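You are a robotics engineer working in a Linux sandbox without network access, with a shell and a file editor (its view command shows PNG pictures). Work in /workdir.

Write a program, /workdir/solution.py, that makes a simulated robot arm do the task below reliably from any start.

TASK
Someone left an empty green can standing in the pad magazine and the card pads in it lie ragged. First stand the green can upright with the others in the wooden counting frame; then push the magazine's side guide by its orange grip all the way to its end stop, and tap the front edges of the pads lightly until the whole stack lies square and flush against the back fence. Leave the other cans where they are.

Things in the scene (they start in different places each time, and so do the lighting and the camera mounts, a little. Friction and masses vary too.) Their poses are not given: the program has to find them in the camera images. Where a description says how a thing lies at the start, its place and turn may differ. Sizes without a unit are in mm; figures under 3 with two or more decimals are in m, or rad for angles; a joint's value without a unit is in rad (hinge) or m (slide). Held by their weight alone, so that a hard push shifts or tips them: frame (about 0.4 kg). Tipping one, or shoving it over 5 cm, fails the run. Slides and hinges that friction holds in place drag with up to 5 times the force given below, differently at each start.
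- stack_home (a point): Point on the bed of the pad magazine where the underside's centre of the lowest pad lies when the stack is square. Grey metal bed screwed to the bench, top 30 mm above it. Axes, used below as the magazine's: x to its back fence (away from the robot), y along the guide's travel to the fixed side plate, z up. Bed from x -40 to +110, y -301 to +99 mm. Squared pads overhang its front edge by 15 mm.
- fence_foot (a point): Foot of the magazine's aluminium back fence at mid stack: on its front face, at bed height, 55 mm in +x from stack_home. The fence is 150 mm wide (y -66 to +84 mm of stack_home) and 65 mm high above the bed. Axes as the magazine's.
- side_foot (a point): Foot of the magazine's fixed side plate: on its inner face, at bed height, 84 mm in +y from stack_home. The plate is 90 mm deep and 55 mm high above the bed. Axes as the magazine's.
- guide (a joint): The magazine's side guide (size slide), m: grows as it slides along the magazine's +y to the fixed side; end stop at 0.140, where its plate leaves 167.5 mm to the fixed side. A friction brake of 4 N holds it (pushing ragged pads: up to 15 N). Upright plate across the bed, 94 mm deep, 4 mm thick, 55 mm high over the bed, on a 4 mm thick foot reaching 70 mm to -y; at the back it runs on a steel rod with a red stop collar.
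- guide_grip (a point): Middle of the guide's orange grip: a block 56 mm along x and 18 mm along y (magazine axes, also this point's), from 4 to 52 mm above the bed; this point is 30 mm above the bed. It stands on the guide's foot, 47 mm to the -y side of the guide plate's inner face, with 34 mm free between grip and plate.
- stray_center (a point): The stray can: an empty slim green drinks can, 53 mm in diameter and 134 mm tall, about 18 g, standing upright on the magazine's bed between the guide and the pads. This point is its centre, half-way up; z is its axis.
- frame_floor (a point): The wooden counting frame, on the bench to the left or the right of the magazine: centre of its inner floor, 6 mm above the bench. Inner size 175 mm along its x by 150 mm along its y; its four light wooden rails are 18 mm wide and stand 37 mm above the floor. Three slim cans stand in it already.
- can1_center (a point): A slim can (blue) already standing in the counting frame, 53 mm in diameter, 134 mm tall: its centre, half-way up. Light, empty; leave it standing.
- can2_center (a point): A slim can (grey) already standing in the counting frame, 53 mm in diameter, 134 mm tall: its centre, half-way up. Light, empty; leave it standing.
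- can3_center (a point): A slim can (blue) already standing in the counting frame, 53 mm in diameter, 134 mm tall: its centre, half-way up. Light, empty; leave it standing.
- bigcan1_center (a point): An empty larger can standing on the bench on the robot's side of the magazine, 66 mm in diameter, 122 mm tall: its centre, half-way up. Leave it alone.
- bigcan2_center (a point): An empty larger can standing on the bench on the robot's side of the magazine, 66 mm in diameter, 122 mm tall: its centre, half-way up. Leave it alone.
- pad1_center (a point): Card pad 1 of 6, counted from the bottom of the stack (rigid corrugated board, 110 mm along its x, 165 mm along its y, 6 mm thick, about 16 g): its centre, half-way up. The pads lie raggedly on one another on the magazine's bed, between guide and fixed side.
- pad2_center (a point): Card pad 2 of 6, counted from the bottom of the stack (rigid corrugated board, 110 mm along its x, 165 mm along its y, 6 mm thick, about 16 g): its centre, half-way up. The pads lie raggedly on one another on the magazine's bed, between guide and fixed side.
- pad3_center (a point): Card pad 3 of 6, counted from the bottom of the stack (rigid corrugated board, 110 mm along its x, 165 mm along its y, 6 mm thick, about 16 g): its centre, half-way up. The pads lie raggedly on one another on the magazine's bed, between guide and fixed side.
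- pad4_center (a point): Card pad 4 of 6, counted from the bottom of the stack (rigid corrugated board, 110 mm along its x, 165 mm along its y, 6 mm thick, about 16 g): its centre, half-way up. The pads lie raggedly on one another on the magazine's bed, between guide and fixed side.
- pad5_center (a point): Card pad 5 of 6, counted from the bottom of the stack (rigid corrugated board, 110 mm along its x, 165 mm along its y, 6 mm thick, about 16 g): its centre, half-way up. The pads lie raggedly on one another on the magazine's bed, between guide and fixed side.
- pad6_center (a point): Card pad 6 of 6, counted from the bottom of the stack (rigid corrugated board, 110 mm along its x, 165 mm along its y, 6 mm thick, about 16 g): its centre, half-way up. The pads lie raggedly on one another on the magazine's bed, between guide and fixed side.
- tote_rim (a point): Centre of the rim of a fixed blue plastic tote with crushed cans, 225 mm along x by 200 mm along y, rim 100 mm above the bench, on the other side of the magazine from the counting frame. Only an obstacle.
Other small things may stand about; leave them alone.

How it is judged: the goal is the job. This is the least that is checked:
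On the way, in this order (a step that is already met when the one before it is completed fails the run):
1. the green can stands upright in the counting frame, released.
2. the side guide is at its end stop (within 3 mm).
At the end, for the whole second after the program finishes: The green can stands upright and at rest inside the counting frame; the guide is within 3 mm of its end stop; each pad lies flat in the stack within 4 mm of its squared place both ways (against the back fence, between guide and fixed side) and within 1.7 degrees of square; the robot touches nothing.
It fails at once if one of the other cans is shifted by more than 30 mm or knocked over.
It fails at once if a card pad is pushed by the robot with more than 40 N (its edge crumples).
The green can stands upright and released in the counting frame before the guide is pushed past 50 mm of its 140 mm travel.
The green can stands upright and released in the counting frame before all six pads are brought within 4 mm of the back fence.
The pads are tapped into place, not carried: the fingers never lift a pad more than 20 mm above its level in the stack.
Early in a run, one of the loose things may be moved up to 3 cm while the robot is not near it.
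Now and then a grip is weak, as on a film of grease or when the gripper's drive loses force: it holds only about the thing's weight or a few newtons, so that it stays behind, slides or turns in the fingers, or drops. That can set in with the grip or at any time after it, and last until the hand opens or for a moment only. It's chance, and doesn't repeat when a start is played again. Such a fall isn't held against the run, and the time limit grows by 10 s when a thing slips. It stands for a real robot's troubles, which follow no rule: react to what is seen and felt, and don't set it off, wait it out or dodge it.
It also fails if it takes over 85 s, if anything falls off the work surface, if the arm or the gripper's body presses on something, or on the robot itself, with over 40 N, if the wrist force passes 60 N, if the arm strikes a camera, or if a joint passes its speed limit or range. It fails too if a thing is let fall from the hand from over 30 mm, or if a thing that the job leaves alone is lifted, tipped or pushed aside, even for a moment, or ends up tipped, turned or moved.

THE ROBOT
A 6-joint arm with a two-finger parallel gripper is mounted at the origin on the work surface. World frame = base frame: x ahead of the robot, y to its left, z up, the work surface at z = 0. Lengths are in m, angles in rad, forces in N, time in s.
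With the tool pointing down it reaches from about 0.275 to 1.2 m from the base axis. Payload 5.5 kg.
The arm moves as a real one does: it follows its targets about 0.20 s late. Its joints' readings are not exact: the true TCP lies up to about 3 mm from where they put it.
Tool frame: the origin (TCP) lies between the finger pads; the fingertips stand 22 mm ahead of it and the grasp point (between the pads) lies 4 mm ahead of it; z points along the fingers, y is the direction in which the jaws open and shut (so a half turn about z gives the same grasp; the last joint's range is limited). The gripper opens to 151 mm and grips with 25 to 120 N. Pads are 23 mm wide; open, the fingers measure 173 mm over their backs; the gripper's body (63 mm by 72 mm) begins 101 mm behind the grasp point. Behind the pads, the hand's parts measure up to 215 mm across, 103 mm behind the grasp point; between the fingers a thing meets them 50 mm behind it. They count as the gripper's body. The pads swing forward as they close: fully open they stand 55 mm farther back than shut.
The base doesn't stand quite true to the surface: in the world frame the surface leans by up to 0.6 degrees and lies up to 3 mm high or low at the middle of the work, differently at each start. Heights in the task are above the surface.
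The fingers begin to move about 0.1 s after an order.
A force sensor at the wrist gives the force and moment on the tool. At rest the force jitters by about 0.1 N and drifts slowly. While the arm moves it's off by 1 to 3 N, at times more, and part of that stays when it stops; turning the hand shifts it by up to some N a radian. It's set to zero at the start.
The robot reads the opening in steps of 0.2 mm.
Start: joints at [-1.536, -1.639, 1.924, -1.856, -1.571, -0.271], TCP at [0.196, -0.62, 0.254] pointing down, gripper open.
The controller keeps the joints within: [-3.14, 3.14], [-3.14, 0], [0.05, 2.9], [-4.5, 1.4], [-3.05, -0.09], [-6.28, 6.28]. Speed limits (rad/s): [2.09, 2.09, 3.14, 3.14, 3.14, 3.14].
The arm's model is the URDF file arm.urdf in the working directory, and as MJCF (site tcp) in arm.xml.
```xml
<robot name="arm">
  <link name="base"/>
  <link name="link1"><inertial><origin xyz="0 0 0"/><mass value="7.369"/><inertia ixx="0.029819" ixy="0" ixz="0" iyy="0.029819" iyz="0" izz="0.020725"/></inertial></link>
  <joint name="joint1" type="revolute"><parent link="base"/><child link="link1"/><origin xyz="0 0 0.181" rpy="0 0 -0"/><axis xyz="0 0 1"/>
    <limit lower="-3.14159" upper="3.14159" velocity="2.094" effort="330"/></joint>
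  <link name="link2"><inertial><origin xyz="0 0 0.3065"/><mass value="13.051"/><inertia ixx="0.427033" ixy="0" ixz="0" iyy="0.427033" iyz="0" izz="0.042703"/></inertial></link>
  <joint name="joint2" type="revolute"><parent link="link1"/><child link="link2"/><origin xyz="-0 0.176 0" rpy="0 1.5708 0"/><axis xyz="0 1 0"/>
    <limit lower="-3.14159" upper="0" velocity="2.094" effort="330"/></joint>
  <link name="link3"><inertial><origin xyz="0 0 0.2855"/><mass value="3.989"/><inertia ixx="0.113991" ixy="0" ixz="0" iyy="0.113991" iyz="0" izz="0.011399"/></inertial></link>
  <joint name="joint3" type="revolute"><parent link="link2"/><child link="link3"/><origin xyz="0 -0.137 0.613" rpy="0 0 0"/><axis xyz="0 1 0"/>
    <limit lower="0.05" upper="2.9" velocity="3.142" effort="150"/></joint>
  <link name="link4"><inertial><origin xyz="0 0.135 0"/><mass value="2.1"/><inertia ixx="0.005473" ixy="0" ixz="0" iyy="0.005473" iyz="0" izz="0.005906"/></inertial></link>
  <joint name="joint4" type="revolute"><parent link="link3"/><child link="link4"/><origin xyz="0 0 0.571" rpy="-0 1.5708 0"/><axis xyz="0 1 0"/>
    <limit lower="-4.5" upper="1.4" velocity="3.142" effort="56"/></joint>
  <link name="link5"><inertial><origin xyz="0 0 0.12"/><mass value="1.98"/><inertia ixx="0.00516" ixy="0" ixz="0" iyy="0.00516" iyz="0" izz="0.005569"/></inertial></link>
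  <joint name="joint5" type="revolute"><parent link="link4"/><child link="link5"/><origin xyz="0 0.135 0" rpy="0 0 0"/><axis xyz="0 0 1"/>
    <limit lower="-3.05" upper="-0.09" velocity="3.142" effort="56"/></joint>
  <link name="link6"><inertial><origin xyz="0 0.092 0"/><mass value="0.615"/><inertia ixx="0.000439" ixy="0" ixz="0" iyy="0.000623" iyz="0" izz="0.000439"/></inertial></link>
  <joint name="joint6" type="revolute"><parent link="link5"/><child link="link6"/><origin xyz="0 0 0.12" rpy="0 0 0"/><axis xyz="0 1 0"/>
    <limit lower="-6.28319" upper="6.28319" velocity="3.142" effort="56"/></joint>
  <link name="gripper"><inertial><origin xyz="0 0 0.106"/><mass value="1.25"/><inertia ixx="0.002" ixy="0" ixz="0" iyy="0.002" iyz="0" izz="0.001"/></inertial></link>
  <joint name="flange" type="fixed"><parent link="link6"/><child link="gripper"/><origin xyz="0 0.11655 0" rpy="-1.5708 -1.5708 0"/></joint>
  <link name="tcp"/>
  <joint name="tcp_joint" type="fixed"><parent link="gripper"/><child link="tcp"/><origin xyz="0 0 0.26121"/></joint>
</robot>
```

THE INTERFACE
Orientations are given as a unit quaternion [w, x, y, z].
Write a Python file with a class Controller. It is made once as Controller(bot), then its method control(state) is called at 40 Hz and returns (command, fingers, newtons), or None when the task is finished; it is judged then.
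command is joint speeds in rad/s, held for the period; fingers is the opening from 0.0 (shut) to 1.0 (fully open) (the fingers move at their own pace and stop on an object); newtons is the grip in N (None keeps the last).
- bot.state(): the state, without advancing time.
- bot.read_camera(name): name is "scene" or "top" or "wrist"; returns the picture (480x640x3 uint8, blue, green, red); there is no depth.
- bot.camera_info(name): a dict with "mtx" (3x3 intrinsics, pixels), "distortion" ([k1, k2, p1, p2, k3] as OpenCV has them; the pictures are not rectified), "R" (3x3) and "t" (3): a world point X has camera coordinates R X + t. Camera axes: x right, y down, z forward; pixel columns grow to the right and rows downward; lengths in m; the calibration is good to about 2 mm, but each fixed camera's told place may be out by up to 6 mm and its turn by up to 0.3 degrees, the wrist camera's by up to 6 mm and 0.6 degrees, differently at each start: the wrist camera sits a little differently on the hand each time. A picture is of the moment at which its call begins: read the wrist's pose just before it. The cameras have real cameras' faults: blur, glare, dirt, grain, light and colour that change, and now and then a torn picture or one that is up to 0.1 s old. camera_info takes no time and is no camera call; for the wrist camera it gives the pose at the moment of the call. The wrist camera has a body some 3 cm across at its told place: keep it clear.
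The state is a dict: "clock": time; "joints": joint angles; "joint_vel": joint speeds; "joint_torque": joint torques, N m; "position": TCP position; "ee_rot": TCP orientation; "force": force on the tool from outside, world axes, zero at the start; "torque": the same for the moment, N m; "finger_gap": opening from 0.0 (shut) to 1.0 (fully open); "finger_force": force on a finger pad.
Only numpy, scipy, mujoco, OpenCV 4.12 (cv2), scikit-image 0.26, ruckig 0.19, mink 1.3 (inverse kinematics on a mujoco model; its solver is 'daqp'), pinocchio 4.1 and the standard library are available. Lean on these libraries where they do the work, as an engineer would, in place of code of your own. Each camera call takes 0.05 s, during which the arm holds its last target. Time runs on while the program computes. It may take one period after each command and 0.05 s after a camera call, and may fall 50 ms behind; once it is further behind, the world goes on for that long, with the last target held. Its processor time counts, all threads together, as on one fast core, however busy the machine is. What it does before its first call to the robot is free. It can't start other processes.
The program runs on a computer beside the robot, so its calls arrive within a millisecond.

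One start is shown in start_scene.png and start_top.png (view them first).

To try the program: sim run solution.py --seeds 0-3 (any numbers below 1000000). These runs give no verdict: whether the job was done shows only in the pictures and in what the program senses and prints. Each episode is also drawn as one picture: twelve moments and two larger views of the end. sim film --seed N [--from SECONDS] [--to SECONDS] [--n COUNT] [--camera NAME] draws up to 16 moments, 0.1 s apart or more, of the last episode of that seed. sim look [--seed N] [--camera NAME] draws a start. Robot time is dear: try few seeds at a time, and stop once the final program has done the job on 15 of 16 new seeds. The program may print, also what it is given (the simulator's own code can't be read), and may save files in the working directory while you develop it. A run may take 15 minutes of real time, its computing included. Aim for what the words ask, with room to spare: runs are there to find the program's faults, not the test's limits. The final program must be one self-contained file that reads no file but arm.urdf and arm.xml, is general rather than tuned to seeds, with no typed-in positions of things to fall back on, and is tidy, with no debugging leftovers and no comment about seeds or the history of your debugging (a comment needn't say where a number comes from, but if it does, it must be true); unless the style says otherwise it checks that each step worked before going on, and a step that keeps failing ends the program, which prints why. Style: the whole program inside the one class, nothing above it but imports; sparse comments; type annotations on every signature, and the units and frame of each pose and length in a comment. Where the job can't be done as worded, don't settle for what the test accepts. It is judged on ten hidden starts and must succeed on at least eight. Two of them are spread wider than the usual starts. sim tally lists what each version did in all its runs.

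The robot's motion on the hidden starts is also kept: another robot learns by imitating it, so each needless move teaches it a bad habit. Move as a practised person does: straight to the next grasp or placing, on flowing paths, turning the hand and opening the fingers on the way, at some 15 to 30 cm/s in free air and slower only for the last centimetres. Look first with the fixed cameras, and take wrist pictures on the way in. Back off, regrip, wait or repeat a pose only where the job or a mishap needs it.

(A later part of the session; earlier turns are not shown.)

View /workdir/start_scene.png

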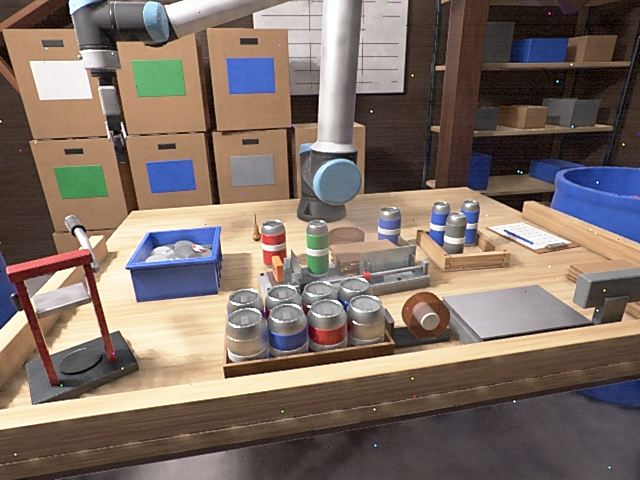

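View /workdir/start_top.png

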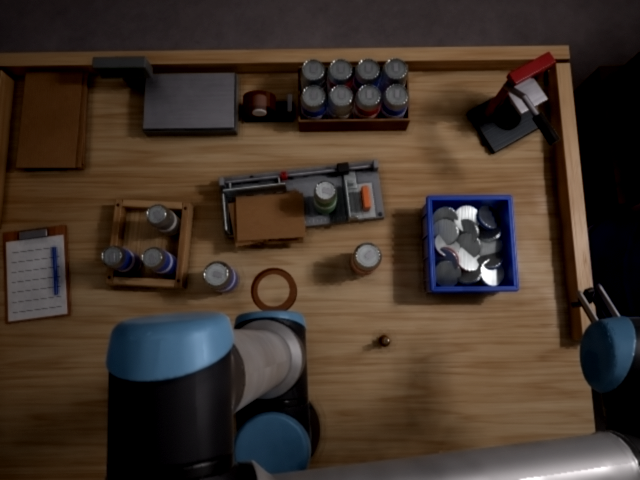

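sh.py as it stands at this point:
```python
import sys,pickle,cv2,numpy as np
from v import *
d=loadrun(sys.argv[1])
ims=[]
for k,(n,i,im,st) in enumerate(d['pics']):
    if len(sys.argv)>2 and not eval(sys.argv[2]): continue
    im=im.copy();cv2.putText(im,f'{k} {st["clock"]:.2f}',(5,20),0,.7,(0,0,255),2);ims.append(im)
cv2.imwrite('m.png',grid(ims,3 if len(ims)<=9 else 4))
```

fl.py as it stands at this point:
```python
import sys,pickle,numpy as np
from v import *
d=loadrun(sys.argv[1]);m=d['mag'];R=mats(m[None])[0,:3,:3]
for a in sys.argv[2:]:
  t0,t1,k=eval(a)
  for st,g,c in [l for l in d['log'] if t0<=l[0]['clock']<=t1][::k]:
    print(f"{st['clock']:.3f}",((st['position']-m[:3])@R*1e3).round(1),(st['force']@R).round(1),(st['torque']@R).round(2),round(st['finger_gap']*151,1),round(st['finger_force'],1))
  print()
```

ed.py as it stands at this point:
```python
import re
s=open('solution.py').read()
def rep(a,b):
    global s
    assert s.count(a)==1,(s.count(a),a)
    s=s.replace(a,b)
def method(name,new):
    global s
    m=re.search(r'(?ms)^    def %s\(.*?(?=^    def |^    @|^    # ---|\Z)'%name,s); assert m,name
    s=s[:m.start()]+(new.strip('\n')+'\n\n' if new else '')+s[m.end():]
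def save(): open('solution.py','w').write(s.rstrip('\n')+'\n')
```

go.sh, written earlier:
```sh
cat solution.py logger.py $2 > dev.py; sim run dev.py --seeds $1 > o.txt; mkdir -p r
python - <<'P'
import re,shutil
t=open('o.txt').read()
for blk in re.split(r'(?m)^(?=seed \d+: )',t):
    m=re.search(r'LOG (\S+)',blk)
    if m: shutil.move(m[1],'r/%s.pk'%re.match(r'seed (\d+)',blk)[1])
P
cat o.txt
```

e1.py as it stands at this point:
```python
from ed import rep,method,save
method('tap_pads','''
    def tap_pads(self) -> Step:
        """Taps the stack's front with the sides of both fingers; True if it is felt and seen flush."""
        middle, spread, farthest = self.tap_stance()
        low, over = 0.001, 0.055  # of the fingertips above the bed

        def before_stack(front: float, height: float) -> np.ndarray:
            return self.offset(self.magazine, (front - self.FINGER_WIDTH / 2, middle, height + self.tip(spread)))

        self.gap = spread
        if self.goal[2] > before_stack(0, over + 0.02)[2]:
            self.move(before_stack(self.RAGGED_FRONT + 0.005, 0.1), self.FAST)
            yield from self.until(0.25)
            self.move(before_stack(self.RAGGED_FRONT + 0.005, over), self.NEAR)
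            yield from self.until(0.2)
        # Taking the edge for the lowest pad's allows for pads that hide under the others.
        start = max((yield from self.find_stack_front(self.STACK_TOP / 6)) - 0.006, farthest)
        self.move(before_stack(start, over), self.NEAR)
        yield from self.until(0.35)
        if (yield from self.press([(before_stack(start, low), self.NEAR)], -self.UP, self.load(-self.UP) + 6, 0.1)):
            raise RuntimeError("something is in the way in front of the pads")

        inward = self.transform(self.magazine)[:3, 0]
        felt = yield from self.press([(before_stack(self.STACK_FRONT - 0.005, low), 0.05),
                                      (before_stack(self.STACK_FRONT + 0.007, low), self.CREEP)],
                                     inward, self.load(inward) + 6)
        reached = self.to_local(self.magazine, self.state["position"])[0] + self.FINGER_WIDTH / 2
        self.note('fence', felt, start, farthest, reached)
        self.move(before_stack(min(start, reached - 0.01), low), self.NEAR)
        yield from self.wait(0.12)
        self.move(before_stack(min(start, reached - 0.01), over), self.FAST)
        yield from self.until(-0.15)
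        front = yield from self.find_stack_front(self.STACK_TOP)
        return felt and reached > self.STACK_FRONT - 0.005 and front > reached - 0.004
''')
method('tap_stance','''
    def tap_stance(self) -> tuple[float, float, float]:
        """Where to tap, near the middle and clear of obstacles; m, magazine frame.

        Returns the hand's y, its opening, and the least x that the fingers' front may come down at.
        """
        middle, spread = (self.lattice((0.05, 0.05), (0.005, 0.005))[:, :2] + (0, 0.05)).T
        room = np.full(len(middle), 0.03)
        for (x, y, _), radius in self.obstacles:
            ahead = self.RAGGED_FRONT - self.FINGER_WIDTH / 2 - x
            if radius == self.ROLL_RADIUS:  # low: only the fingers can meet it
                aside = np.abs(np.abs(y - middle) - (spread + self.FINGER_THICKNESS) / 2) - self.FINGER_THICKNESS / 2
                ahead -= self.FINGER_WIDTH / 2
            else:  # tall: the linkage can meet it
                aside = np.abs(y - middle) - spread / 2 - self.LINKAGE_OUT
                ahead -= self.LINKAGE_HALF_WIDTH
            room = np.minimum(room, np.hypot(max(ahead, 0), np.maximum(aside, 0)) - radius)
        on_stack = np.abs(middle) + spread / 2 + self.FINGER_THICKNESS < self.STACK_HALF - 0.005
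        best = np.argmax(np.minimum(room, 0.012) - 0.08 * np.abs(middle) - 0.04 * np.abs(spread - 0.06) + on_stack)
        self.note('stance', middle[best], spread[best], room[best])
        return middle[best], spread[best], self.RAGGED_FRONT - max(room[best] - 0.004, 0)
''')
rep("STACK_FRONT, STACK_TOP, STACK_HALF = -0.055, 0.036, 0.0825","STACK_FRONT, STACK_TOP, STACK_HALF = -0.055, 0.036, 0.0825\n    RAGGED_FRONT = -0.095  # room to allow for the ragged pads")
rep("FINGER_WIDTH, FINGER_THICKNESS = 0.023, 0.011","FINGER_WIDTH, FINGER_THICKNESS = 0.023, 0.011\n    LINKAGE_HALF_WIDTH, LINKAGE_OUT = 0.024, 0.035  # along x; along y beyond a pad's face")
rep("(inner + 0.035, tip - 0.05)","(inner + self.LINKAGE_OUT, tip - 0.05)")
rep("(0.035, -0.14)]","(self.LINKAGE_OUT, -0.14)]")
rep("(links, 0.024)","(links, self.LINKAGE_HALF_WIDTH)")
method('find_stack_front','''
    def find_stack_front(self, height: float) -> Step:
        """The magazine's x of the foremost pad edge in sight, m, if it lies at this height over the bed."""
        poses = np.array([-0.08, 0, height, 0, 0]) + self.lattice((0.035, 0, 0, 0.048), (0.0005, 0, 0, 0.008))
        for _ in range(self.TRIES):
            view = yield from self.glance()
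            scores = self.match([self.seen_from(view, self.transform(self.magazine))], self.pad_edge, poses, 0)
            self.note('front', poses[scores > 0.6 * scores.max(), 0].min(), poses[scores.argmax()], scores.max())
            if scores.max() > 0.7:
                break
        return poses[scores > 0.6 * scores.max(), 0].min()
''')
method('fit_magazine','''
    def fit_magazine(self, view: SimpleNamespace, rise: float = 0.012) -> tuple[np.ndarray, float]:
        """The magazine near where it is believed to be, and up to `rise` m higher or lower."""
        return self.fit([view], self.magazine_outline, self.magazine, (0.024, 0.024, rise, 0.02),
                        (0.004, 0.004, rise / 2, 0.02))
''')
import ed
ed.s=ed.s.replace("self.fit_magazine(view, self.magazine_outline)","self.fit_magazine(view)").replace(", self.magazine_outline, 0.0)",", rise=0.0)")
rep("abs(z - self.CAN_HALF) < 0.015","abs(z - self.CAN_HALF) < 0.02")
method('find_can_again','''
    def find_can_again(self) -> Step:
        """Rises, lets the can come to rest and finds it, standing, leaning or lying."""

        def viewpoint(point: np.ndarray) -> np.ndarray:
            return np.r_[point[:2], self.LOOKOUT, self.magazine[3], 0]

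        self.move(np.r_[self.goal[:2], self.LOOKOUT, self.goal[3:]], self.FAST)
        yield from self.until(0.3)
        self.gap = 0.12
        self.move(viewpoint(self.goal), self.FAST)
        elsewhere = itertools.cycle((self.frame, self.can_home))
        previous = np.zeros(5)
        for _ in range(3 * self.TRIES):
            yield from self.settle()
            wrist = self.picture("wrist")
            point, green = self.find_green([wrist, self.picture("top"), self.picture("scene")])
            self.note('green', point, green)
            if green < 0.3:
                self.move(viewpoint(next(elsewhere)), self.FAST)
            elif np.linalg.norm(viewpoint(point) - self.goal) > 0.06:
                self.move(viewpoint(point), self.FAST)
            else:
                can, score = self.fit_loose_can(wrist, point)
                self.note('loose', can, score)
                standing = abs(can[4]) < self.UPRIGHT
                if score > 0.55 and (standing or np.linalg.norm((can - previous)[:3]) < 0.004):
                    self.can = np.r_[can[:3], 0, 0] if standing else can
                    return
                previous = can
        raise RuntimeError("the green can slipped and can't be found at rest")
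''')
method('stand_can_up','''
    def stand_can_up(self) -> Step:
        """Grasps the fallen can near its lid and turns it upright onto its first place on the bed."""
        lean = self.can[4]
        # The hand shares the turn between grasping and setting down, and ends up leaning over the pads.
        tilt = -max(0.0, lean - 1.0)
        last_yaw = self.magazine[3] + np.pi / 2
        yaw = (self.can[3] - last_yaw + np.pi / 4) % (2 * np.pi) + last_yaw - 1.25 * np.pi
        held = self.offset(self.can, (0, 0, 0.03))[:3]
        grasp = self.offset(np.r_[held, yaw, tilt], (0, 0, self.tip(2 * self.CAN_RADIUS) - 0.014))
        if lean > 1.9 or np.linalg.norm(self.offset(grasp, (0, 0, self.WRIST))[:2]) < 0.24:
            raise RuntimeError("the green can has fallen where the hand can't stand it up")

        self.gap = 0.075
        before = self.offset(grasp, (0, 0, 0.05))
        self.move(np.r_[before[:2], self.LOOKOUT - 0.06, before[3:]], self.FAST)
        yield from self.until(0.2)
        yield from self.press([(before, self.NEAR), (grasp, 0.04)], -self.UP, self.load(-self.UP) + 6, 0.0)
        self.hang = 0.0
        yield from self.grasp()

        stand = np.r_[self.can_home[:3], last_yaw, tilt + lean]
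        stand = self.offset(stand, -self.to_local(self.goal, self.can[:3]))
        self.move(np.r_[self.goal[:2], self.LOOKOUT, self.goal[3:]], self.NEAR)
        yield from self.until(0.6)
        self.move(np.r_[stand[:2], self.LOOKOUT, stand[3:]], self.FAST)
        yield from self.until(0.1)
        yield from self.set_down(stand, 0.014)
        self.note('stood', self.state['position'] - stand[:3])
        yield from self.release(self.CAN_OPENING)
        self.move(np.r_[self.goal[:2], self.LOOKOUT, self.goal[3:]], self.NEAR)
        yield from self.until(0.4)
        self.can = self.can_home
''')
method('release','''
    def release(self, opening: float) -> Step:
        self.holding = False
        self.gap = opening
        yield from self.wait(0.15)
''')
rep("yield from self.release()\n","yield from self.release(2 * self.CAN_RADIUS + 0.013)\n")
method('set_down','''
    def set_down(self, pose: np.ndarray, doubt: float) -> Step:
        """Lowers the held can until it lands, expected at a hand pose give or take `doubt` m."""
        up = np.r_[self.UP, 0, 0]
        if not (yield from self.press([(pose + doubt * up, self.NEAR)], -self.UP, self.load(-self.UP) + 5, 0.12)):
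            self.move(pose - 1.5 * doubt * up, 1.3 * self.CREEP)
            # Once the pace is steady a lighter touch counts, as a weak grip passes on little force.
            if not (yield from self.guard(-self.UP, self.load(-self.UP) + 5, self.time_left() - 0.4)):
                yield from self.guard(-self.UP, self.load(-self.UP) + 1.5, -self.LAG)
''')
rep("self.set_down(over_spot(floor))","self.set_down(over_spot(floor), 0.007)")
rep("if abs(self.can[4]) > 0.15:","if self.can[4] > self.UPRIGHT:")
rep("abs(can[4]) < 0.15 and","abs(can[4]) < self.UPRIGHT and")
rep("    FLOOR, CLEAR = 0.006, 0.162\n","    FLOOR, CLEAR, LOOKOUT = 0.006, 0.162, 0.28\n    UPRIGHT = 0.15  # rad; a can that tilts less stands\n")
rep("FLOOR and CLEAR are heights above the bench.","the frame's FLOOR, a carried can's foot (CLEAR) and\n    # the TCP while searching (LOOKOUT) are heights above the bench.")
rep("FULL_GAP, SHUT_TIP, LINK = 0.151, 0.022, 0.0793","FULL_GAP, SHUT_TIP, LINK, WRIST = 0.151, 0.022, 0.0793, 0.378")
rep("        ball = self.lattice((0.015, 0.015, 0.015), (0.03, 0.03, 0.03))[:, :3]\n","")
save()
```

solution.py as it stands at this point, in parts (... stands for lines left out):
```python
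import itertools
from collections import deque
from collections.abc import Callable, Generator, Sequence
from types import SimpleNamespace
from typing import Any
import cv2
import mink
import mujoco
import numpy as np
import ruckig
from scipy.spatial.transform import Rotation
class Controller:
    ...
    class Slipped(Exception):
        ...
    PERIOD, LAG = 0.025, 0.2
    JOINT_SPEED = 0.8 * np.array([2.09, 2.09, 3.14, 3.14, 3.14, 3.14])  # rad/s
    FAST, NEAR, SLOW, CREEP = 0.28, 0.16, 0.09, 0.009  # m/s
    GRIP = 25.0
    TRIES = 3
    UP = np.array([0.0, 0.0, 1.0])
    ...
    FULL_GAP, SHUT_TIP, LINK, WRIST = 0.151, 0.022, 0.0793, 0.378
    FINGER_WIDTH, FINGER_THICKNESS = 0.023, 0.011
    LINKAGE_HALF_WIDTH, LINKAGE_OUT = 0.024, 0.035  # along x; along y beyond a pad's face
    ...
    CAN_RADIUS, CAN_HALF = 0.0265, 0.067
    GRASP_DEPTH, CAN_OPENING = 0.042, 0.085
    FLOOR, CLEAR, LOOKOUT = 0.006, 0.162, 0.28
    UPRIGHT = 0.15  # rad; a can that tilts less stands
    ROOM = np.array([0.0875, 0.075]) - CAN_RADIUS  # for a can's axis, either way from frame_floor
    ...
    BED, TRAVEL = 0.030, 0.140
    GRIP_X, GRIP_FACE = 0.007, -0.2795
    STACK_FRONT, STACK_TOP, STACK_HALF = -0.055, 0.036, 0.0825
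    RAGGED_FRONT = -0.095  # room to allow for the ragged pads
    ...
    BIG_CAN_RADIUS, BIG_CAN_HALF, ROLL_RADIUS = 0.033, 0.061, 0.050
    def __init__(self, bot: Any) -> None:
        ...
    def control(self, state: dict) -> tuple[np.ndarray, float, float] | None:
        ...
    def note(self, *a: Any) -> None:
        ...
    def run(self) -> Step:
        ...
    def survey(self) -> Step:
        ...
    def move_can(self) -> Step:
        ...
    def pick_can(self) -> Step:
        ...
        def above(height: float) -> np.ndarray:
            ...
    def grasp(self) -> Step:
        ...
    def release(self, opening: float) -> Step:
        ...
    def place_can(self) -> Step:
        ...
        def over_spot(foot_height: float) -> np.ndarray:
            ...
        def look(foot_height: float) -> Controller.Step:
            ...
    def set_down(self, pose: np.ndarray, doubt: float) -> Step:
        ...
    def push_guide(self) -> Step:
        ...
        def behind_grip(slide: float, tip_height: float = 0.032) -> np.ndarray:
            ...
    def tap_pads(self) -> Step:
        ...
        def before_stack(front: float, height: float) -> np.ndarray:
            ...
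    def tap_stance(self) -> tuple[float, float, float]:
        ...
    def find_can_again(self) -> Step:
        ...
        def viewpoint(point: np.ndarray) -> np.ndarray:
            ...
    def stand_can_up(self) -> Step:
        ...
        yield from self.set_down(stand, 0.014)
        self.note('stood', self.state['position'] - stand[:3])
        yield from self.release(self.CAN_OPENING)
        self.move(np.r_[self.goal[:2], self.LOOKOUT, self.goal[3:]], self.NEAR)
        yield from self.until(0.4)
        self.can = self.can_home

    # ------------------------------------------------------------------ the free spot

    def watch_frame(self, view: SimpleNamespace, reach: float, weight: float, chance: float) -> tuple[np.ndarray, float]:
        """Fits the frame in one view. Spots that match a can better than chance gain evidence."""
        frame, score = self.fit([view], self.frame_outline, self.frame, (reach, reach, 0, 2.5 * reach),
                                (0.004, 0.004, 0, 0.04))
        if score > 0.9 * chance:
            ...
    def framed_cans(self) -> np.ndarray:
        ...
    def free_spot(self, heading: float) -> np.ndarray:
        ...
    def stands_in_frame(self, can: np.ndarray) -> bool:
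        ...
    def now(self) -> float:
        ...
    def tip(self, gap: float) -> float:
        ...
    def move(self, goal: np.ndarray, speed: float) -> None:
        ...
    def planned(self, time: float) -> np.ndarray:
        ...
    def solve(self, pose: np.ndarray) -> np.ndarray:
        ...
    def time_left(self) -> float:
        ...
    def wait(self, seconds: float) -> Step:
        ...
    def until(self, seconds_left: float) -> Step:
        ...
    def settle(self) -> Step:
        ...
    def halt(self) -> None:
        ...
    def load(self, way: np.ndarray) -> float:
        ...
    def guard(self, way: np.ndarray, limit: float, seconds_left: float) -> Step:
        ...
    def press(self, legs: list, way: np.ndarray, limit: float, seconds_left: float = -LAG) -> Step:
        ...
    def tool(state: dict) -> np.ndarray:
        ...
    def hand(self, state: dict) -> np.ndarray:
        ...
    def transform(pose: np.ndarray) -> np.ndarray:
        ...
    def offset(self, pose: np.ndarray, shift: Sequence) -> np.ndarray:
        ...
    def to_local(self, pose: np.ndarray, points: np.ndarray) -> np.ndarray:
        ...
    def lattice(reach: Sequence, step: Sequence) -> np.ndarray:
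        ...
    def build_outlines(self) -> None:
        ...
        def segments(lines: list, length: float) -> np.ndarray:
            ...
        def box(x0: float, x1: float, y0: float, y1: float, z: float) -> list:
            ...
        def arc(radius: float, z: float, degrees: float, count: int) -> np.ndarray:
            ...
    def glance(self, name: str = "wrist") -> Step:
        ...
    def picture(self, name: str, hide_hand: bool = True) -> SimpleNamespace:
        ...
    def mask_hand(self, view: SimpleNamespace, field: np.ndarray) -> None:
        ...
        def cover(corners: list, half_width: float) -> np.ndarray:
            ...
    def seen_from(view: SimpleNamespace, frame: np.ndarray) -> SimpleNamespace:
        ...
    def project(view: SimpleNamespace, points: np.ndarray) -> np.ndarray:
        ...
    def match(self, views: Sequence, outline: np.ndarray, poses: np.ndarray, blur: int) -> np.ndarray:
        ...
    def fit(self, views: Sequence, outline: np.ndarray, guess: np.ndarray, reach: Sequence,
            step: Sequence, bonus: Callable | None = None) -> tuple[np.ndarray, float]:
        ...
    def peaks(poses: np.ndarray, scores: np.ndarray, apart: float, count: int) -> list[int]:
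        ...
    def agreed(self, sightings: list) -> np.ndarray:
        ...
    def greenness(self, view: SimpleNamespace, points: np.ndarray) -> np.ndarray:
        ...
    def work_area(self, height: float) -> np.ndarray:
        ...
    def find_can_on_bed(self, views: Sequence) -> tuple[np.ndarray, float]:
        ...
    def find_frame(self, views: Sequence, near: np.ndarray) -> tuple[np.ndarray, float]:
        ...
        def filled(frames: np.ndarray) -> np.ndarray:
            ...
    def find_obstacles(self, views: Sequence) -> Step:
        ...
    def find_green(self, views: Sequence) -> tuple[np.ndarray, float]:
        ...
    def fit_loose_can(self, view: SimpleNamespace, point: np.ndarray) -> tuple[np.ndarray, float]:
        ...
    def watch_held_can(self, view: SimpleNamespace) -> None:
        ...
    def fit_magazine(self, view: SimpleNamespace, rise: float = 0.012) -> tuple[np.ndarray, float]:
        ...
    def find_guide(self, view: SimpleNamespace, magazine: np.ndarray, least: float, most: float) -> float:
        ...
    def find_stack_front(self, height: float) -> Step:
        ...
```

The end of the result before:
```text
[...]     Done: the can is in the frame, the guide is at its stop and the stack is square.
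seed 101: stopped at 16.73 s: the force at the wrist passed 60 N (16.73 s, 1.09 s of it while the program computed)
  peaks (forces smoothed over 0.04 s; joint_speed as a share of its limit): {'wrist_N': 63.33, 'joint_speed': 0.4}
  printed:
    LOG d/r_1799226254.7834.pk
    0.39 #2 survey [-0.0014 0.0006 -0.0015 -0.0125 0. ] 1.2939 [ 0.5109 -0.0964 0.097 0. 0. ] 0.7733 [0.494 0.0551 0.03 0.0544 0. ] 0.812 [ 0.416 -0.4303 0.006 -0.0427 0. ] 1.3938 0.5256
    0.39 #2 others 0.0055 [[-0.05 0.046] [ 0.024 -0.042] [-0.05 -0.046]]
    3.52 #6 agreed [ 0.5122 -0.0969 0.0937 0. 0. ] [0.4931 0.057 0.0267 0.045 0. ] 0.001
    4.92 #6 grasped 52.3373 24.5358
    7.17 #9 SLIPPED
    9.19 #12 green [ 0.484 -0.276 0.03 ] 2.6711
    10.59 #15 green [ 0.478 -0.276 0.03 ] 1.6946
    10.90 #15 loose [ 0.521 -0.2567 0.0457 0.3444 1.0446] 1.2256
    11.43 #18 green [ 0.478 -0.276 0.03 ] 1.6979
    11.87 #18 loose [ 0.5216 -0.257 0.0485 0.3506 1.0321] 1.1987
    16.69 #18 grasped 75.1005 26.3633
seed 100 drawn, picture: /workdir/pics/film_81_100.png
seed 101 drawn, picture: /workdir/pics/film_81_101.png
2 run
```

```bash
cd /workdir; python sh.py 101 'k>=8 and k<=18 and k not in (11,14,15)'; python fl.py 101 12,16.8,6; python fl.py 100 5,6.2,3
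```

View /workdir/m.png

View /workdir/pics/film_81_101.png

```text
12.017 [ -24.1 -332.3  253.3] [-0.3 -0.2 -0.3] [-0.02 -0.02 -0.01] 113.6 0.0
12.167 [ -23.8 -332.1  253.1] [-0.3 -0.3  0.1] [-0.    0.   -0.02] 89.6 0.0
12.317 [ -22.5 -331.7  251.9] [-0.  -0.4  0.2] [-0.01  0.01 -0.01] 75.1 0.0
12.467 [ -19.9 -330.6  249.4] [-0.   0.1  0.2] [ 0.    0.02 -0.02] 74.9 0.0
12.617 [ -16.6 -329.3  246.3] [ 0.3 -0.5  0.1] [ 0.    0.01 -0.02] 74.9 0.0
12.767 [ -13.  -327.9  243. ] [-0.3  0.3 -0. ] [-0.01  0.01 -0.01] 74.9 0.0
12.917 [  -9.5 -326.5  239.7] [-0.3 -1.  -0.6] [-0.01  0.02 -0.02] 74.9 0.0
13.067 [  -5.9 -325.   236.4] [-0.8 -0.5  0.4] [-0.03  0.01 -0.02] 74.9 0.0
13.217 [  -2.3 -323.6  233.1] [-0.1 -0.6  0.5] [-0.01  0.02 -0.01] 74.9 0.0
13.367 [   1.3 -322.2  229.7] [-0.2 -0.6  1.1] [-0.02  0.02 -0.  ] 74.9 0.0
13.517 [   4.8 -320.8  226.4] [-1.  -1.3  0.5] [-0.03 -0.    0.01] 74.9 0.0
13.667 [   8.4 -319.4  223.1] [-0.2 -0.8 -0.2] [-0.04 -0.01  0.  ] 74.9 0.0
13.817 [  12.  -318.   219.8] [-0.4 -0.3  0.3] [-0.06 -0.03  0.01] 74.9 0.0
13.967 [  15.6 -316.6  216.4] [-0.3 -0.1 -0.4] [-0.05 -0.03 -0.02] 74.9 0.0
14.117 [  19.2 -315.2  213.1] [-0.4 -0.9  0.8] [-0.04 -0.04  0.01] 74.9 0.0
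14.267 [  22.7 -313.7  209.8] [-0.4  0.2  0.8] [-0.04 -0.06  0.01] 74.9 0.0
14.417 [  26.3 -312.3  206.5] [ 0.8 -0.2  0.4] [-0.02 -0.07  0.01] 74.9 0.0
14.567 [  29.9 -310.9  203.2] [-0.8  0.4  0.4] [-0.03 -0.07 -0.02] 74.9 0.0
14.717 [  33.5 -309.5  199.8] [-1.3 -0.5  0.2] [ 0.   -0.09  0.01] 74.9 0.0
14.867 [  36.8 -308.2  196.7] [ 0.4  0.7 -0.3] [ 0.02 -0.1   0.  ] 74.9 0.0
15.017 [  39.2 -307.2  194.4] [ 0.6  0.5 -0.1] [ 0.04 -0.11  0.01] 74.9 0.0
15.167 [  40.3 -306.9  190.6] [0.2 0.2 0.9] [ 0.04 -0.09  0.  ] 74.9 0.0
15.317 [  40.7 -306.9  177. ] [-0.1  0.1  0.8] [ 0.04 -0.08  0.01] 74.9 0.0
15.467 [  40.7 -306.9  155.7] [ 0.8 -0.   0.6] [ 0.03 -0.08  0.01] 74.9 0.0
15.617 [  40.7 -306.9  132.3] [ 0.1  0.2 -0.2] [ 0.04 -0.09 -0.  ] 74.9 0.0
15.767 [  40.6 -306.8  109.7] [-0.4  0.5 -0.9] [ 0.03 -0.08 -0.01] 74.9 0.0
15.917 [  40.4 -306.6   95.8] [-0.2 -0.3 -0.5] [ 0.05 -0.08 -0.  ] 74.9 0.0
16.067 [  40.4 -306.7   89.6] [-0.1  0.1  0.2] [ 0.04 -0.09  0.01] 74.9 0.0
16.217 [  40.3 -306.8   83.8] [ 0.6 -0.1  0.3] [ 0.04 -0.08  0.01] 74.9 0.0
16.367 [  40.1 -306.8   77.8] [0.3 0.3 0.3] [ 0.03 -0.09 -0.  ] 74.9 0.0
16.517 [  40.  -306.9   71.8] [0.2 0.2 0.4] [ 0.03 -0.07  0.  ] 74.9 0.0
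16.667 [  39.8 -307.    65.9] [-3.6  2.9 25.3] [2.02 1.71 0.04] 75.1 14.6

5.008 [   7.6 -157.7  111.6] [-0.3  0.3 -0.5] [-0.   -0.01  0.01] 78.7 0.0
5.083 [   7.7 -157.7  110.4] [-0.   0.2 -0.4] [-0.01 -0.    0.  ] 66.7 0.0
5.158 [   7.7 -157.7  109.9] [0.1 0.1 0.2] [-0.01 -0.   -0.  ] 54.7 0.0
5.233 [   8.1 -157.7  109.9] [-0.3  0.9  5.3] [ 0.26  0.14 -0.01] 52.2 26.3
5.308 [   8.1 -157.7  109.9] [-0.7  1.   5.7] [ 0.3   0.29 -0.02] 52.2 26.4
5.383 [   8.  -157.7  109.9] [0.1 0.4 0.4] [ 0.11 -0.04  0.  ] 52.2 26.2
5.458 [   7.7 -157.7  110.7] [ 0.   0.1 -1. ] [ 0.    0.01 -0.  ] 52.9 5.9
5.533 [   7.5 -157.7  113.8] [-0.3  0.3 -1.3] [-0.    0.01 -0.01] 53.1 1.5
5.608 [   7.5 -157.7  120.6] [ 0.  -0.1 -1.1] [-0.01  0.01 -0.  ] 53.1 1.2
5.683 [   7.6 -157.7  131.6] [ 0.5 -0.2 -1.6] [ 0.01  0.01 -0.  ] 53.1 0.8
5.758 [   7.8 -157.7  146.5] [ 0.5  0.3 -1. ] [ 0.01  0.02 -0.  ] 52.9 0.7
5.833 [   8.1 -157.8  164.4] [ 0.6 -0.3  0.3] [-0.02 -0.01  0.  ] 42.5 0.0
5.908 [   8.4 -157.8  183.4] [1.3 0.7 0. ] [-0.    0.01 -0.01] 23.5 0.0
5.983 [   8.7 -157.8  200.2] [0.4 0.2 3.2] [-0.01 -0.02 -0.  ] 4.1 0.0
6.058 [   8.6 -157.8  210.4] [0.4 0.1 2.2] [-0. -0.  0.] 0.0 0.0
6.133 [   8.2 -157.7  216.6] [-0.1 -0.2  0.6] [-0.    0.01 -0.01] 0.0 0.0
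```

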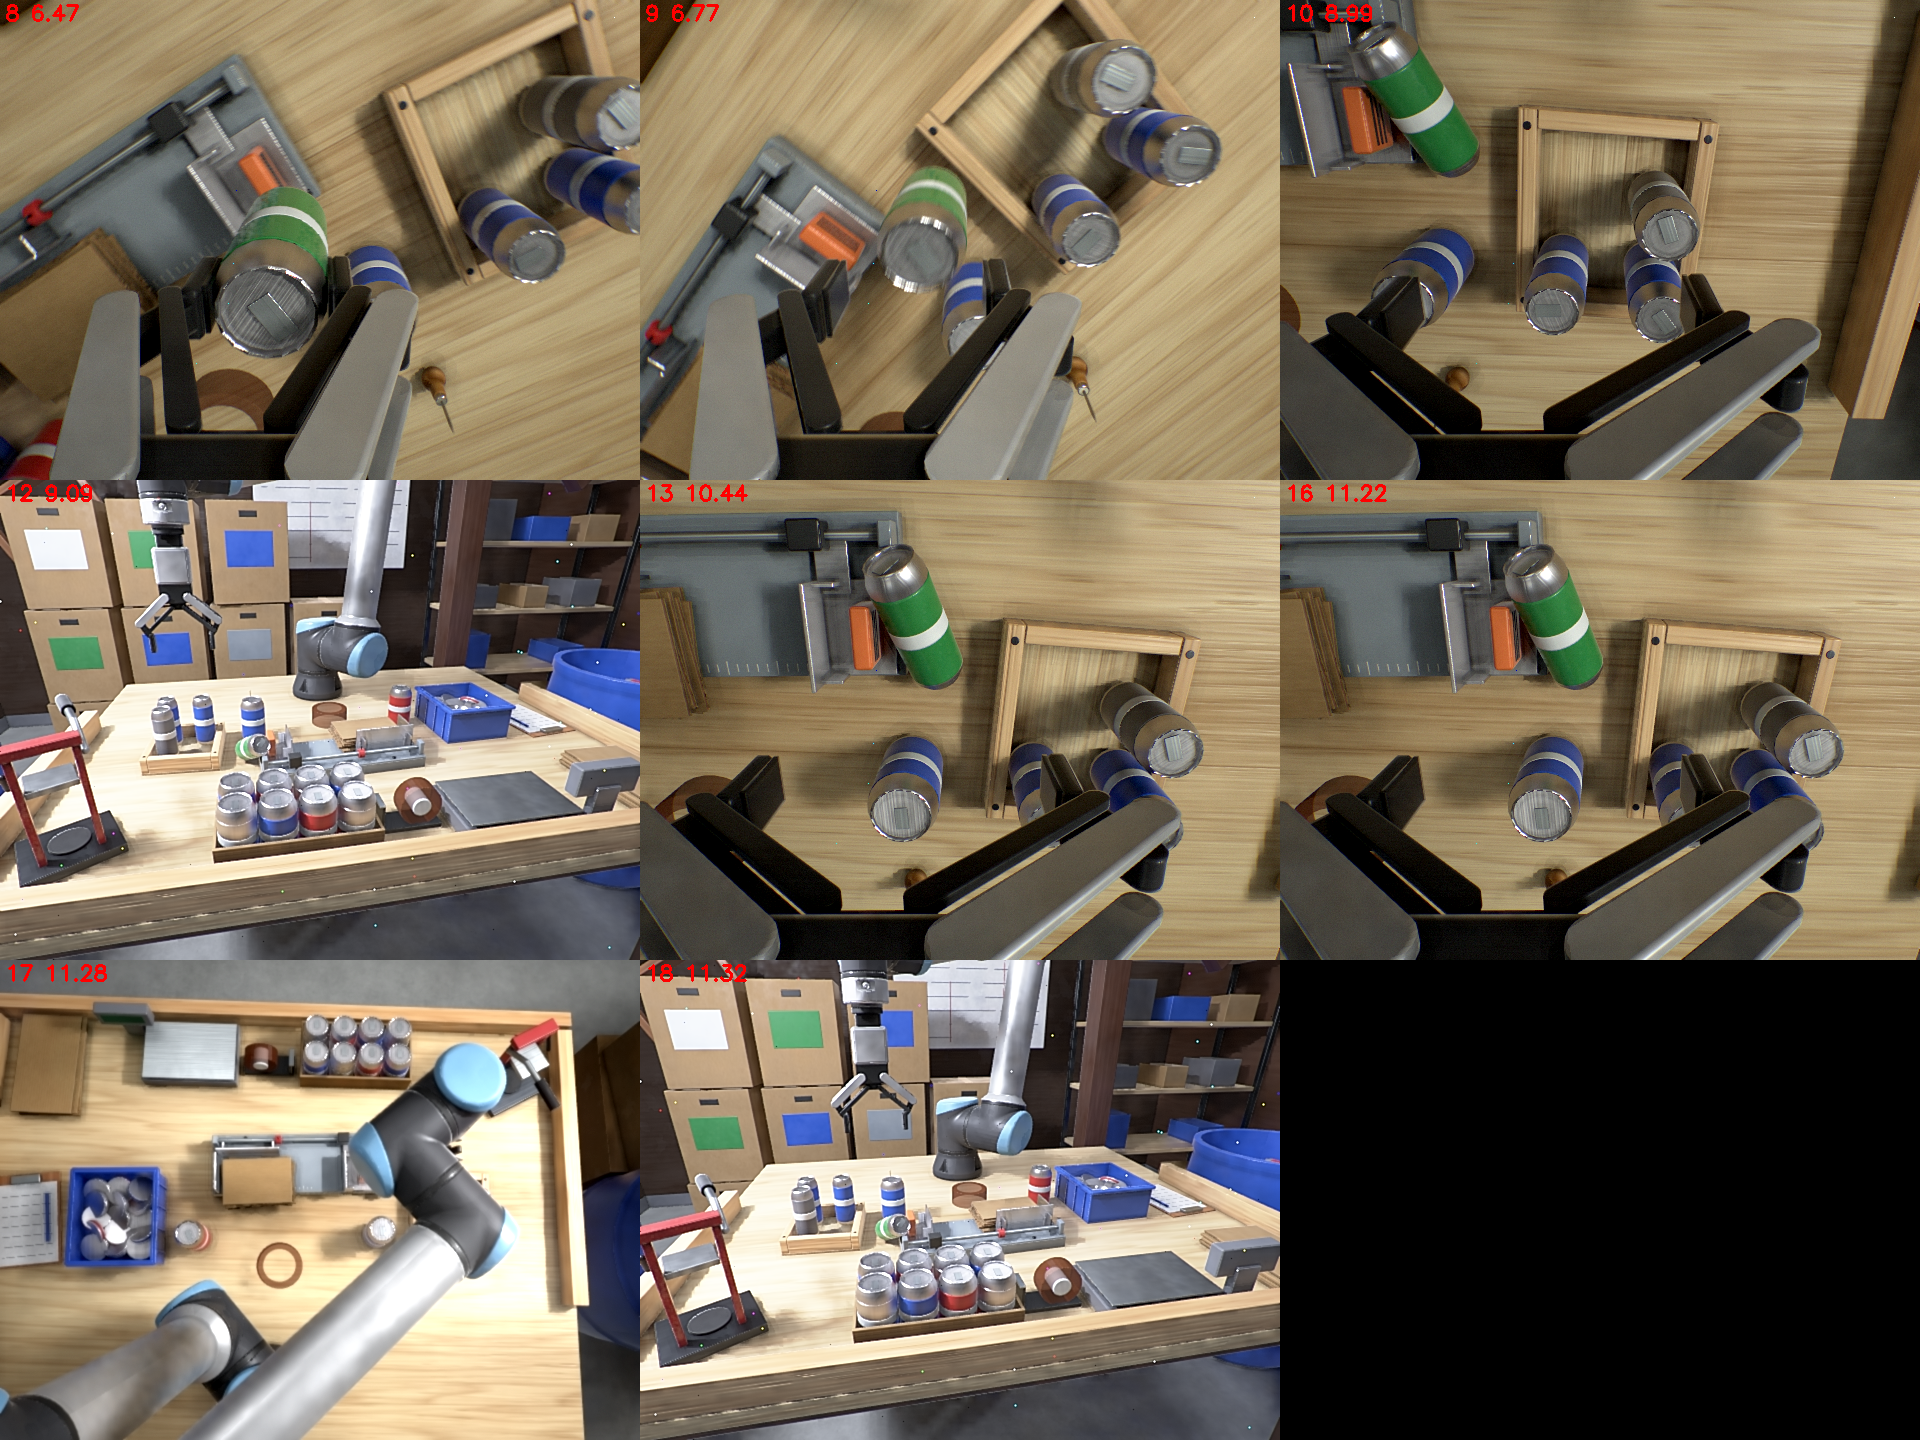

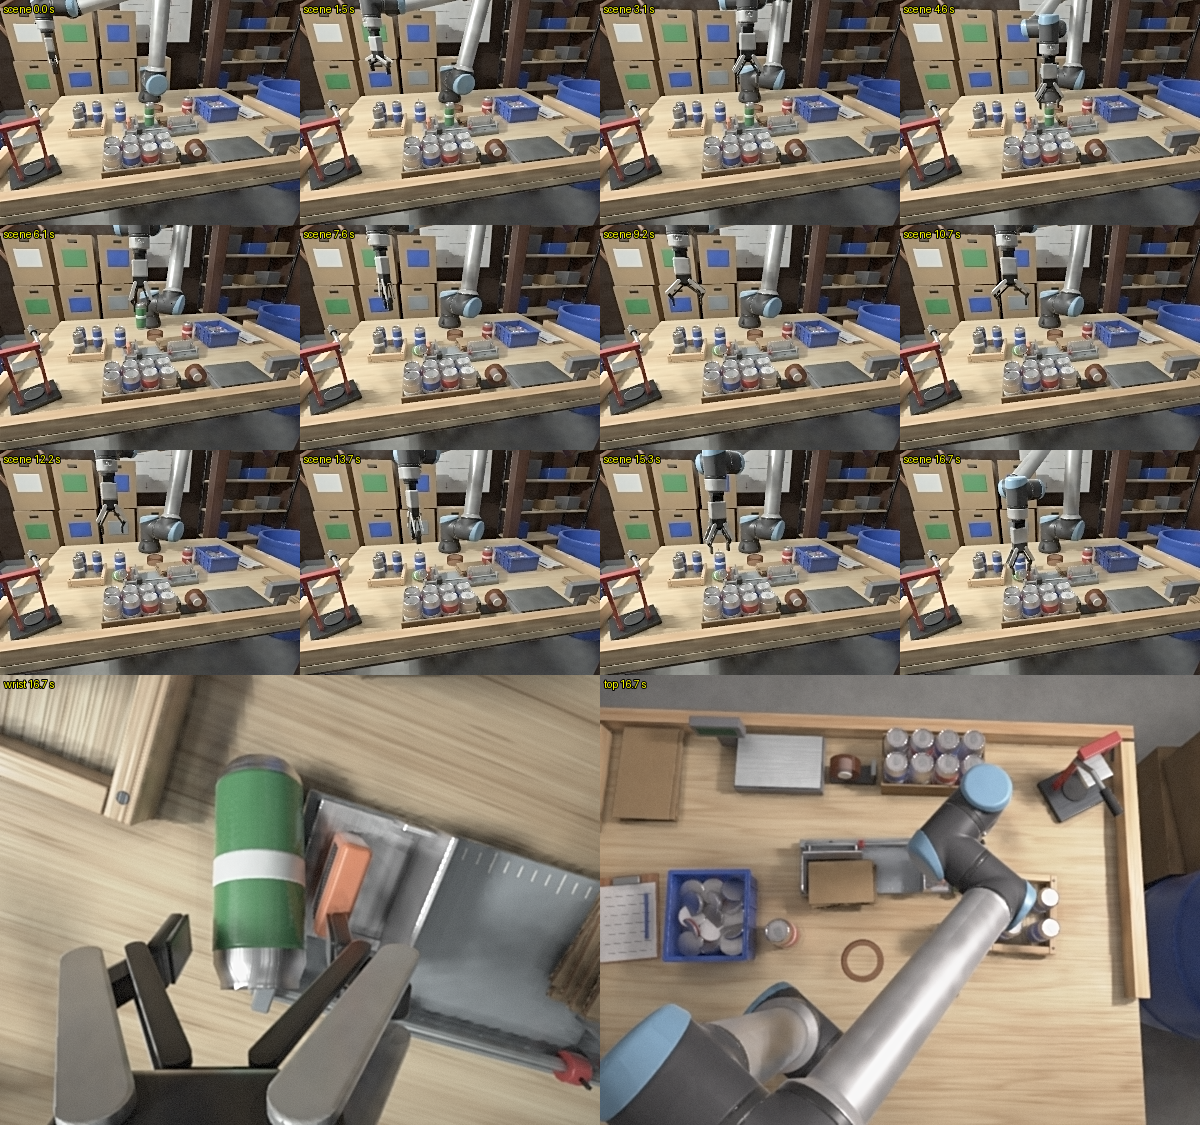

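```bash
cd /workdir; cat > e1.py <<'E'
from ed import rep,method,save
rep("""        held = self.offset(self.can, (0, 0, 0.03))[:3]
        grasp = self.offset(np.r_[held, yaw, tilt], (0, 0, self.tip(2 * self.CAN_RADIUS) - 0.014))
        if lean > 1.9 or np.linalg.norm(self.offset(grasp, (0, 0, self.WRIST))[:2]) < 0.24:
            raise RuntimeError("the green can has fallen where the hand can't stand it up")

        self.gap = 0.075
        before = self.offset(grasp, (0, 0, 0.05))
        self.move(np.r_[before[:2], self.LOOKOUT - 0.06, before[3:]], self.FAST)
        yield from self.until(0.2)
        yield from self.press([(before, self.NEAR), (grasp, 0.04)], -self.UP, self.load(-self.UP) + 6, 0.0)
""","""        self.gap = 0.068
        grasps = [self.offset(np.r_[self.offset(self.can, (0, 0, towards_lid))[:3], yaw, tilt],
                              (0, 0, self.tip(2 * self.CAN_RADIUS) - depth))
                  for depth, towards_lid in itertools.product((0.014, 0.006), (0.03, 0.015, 0.0, -0.015))]
        grasp = max(grasps, key=lambda pose: min(self.headroom(pose), 0.002))
        self.note('grasps', [round(float(self.headroom(g)), 3) for g in grasps])
        wrist_radius = np.linalg.norm(self.offset(grasp, (0, 0, self.WRIST))[:2])
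        if lean > 1.9 or wrist_radius < 0.24 or self.headroom(grasp) < -0.02:
            raise RuntimeError("the green can has fallen where the hand can't stand it up")

        before = self.offset(grasp, (0, 0, 0.04))
        self.move(np.r_[before[:2], self.LOOKOUT - 0.06, before[3:]], self.FAST)
        yield from self.until(0.2)
        yield from self.press([(before, self.NEAR), (grasp, 1.5 * self.CREEP)], -self.UP, self.load(-self.UP) + 4, 0.0)
""")
rep("    # ------------------------------------------------------------------ the free spot",'''    def headroom(self, hand: np.ndarray) -> float:
        """Least height of the fingers and their linkage over the known things beneath them, m."""
        inner, tip = self.gap / 2, -self.tip(self.gap)
        corners = [(0.012, inner + y, tip) for y in (0, self.FINGER_THICKNESS)]
        corners += [(self.LINKAGE_HALF_WIDTH, inner + self.LINKAGE_OUT, tip + z) for z in (0.055, 0.08)]
        points = np.array([self.offset(hand, (sx * x, sy * y, z))[:3]
                           for x, y, z in corners for sx in (-1, 0, 1) for sy in (-1, 1)])
        # Blocks as (x from, x to, y from, y to, top), mm, in the frame of the pose they go with.
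        fixed = [(-40, 110, -301, 99, 0), (78, 102, -301, 99, 36), (55, 80, -66, 84, 65), (-39, 51, 84, 88, 55),
                 (-85, 55, -100, 84, 36)]
        guide = [(-40, 54, -228, -223, 55), (-21, 35, -280, -261, 52)]
        rails = [(-106, -87, -93, 93, 37), (87, 106, -93, 93, 37), (-106, 106, -93, -75, 37), (-106, 106, 75, 93, 37)]
        cans = [(x - 24, x + 24, y - 24, y + 24, 134) for x, y in 1000 * self.framed_cans()[:, :2]]
        least = points[:, 2].min() - (self.magazine[2] - self.BED)
        for pose, blocks in ((self.magazine, fixed), (self.offset(self.magazine, (0, self.slide, 0)), guide),
                             (self.frame, rails + cans)):
            x, y, z = 1000 * self.to_local(pose, points).T
            for x0, x1, y0, y1, top in blocks:
                over = (x > x0 - 4) & (x < x1 + 4) & (y > y0 - 4) & (y < y1 + 4)
                least = np.min((z[over] - top) / 1000, initial=least)
        return least

    # ------------------------------------------------------------------ the free spot''')
save()
E
python e1.py; bash go.sh 101-103 exp.py | grep -v "held\|room\|obstacle\|frame \[\| can \[\|survey\|others"
```

```text
seed 101: ran (70.03 s, 2.43 s of it while the program computed)
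  peaks (forces smoothed over 0.04 s; joint_speed as a share of its limit): {'wrist_N': 34.21, 'joint_speed': 0.62}
  printed:
    LOG d/r_1799226435.9585.pk
    3.78 #6 agreed [ 0.5122 -0.0969 0.0938 0. 0. ] [0.4931 0.057 0.0268 0.045 0. ] 0.001
    5.21 #6 grasped 52.3373 24.5236
    7.46 #9 SLIPPED
    9.41 #12 green [ 0.544 -0.312 0.06 ] 2.6293
    10.81 #15 green [ 0.544 -0.312 0.06 ] 2.6726
    11.10 #15 loose [ 0.5692 -0.3032 0.0179 -0.0168 1.5756] 0.7776
    11.55 #18 green [ 0.544 -0.312 0.06 ] 2.6748
    12.04 #18 loose [ 0.5258 -0.3129 0.0327 6.0486 0.3624] 0.7067
    12.52 #21 green [ 0.544 -0.312 0.06 ] 2.6745
    12.76 #21 loose [ 0.5264 -0.3129 0.0341 6.0438 0.3624] 0.7149
    12.76 #21 grasps [0.011, -0.003, -0.017, -0.031, 0.019, 0.005, -0.009, -0.023]
    19.71 #21 grasped 31.9043 20.3887
    19.73 #21 SLIPPED
    23.93 #24 green [ 0.544 -0.312 0.06 ] 2.6117
    24.35 #24 loose [ 0.5655 -0.3205 0.0118 -0.1088 1.586 ] 1.2518
    24.82 #27 green [ 0.544 -0.312 0.06 ] 2.6073
    25.31 #27 loose [ 0.5657 -0.3206 0.0128 -0.1088 1.586 ] 1.2534
    25.31 #27 grasps [-0.0, 0.0, 0.0, 0.001, 0.006, 0.007, 0.007, 0.007]
    32.58 #27 grasped 52.1581 25.4081
    38.53 #27 stood [-0. -0. 0.0007]
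    41.98 #31 agreed [ 0.5102 -0.0864 0.0938 0. 0. ] [0.4933 0.057 0.0268 0.0436 0. ] 0.001
    43.38 #31 grasped 52.3373 24.572
    48.58 #35 down -0.0102
    49.31 #36 stands [ 0.4556 -0.3976 0.0737 0. 0. ] 0.9975
    54.68 #38 stop True 27.3867 0.1416
    55.38 #39 guide [0.494 0.0574 0.0288 0.0432 0. ] 0.5031 0.139
    55.38 #39 stance 0.0 0.06 0.03
    56.88 #40 front -0.115 [-0.0845 0. 0.006 -0.008 0. ] 1.085
    59.91 #40 fence True -0.121 -0.121 -0.0549
    61.01 #41 front -0.1095 [-0.1085 0. 0.036 -0.048 0. ] 1.3707
    61.01 #41 stance 0.0 0.06 0.03
    61.11 #42 front -0.115 [-0.0575 0. 0.006 0.008 0. ] 1.42
    63.91 #42 fence True -0.121 -0.121 -0.0548
    65.01 #43 front -0.1095 [-0.1085 0. 0.036 -0.048 0. ] 1.3805
    65.01 #43 stance 0.0 0.06 0.03
    65.11 #44 front -0.0955 [-0.0575 0. 0.006 0. 0. ] 1.4058
    67.63 #44 fence True -0.1015 -0.121 -0.0549
    68.73 #45 front -0.105 [-0.1045 0. 0.036 -0.048 0. ] 1.2286
    Stopped: the pads don't come flush against the fence
seed 102: ran (47.86 s, 1.08 s of it while the program computed)
  peaks (forces smoothed over 0.04 s; joint_speed as a share of its limit): {'wrist_N': 31.32, 'joint_speed': 0.7}
  printed:
    LOG d/r_1799226435.9572.pk
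    3.70 #6 agreed [ 0.5113 -0.0557 0.0938 0. 0. ] [ 0.5332 0.0935 0.0268 -0.1016 0. ] 0.016
    5.10 #6 grasped 52.3373 24.6831
    7.38 #9 SLIPPED
    9.07 #12 green [ 0.508 -0.246 0.06 ] 2.7881
    10.53 #15 green [ 0.442 -0.246 0.03 ] 2.9591
    11.86 #18 green [ 0.43 -0.24 0.03] 1.9969
    12.19 #18 loose [ 0.4317 -0.2798 0.0319 4.6732 1.171 ] 1.0907
    12.72 #21 green [ 0.43 -0.24 0.03] 2.0
    13.01 #21 loose [ 0.4327 -0.2784 0.0344 4.6676 1.1758] 1.1199
    13.01 #21 grasps [0.036, 0.031, 0.025, 0.019, 0.044, 0.039, 0.033, 0.027]
    18.98 #21 grasped 52.5166 25.267
    23.76 #21 stood [ 0. -0. 0.0042]
    27.21 #25 agreed [ 0.5166 -0.0438 0.094 0. 0. ] [ 0.5334 0.0935 0.027 -0.1026 0. ] 0.016
    28.61 #25 grasped 52.3373 24.6642
    32.48 #29 down 0.0038
    33.18 #30 stands [ 0.5195 -0.3825 0.0637 0. 0. ] 0.9641
    38.21 #32 stop True 27.2042 0.1417
    38.91 #33 guide [ 0.5332 0.094 0.0278 -0.1018 0. ] 0.5449 0.1395
    38.91 #33 stance -0.02 0.0 0.0121
    40.36 #34 front -0.0895 [-0.0885 0. 0.006 -0.04 0. ] 1.2805
    42.43 #34 fence True -0.0955 -0.1031 -0.0566
    43.53 #35 front -0.0635 [-0.0565 0. 0.036 0. 0. ] 1.3161
    43.53 #35 stance -0.02 0.0 0.0121
    43.63 #36 front -0.062 [-0.0615 0. 0.006 -0.008 0. ] 1.4518
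    45.46 #36 fence True -0.068 -0.1031 -0.0562
    46.56 #37 front -0.0595 [-0.057 0. 0.036 0. 0. ] 1.202
    Done: the can is in the frame, the guide is at its stop and the stack is square.
seed 103: stopped at 15.22 s: the arm or the gripper's body pressed on something with over 40 N (gripper body on crusher_c6) (15.22 s, 1.3 s of it while the program computed)
  peaks (forces smoothed over 0.04 s; joint_speed as a share of its limit): {'wrist_N': 32.28, 'joint_speed': 0.44}
  printed:
    LOG d/r_1799226435.9736.pk
    3.52 #6 agreed [ 0.5006 -0.1146 0.0924 0. 0. ] [0.4965 0.0379 0.0254 0.0033 0. ] 0.022
    4.94 #6 grasped 52.3373 24.9327
    7.17 #9 SLIPPED
    9.29 #12 green [ 0.592 -0.42 0.03 ] 2.0
    10.67 #15 green [ 0.604 -0.414 0.03 ] 2.8146
    11.17 #15 loose [ 0.628 -0.441 0.0115 5.597 1.558 ] 1.0908
    11.64 #18 green [ 0.604 -0.414 0.03 ] 2.8139
    12.15 #18 loose [ 0.6278 -0.441 0.0114 5.5948 1.5636] 1.1102
    12.15 #18 grasps [0.001, 0.0, 0.0, 0.0, 0.007, 0.007, 0.007, 0.007]
seed 101 drawn, picture: /workdir/pics/film_84_101.png
seed 102 drawn, picture: /workdir/pics/film_84_102.png
seed 103 drawn, picture: /workdir/pics/film_84_103.png
3 run
```

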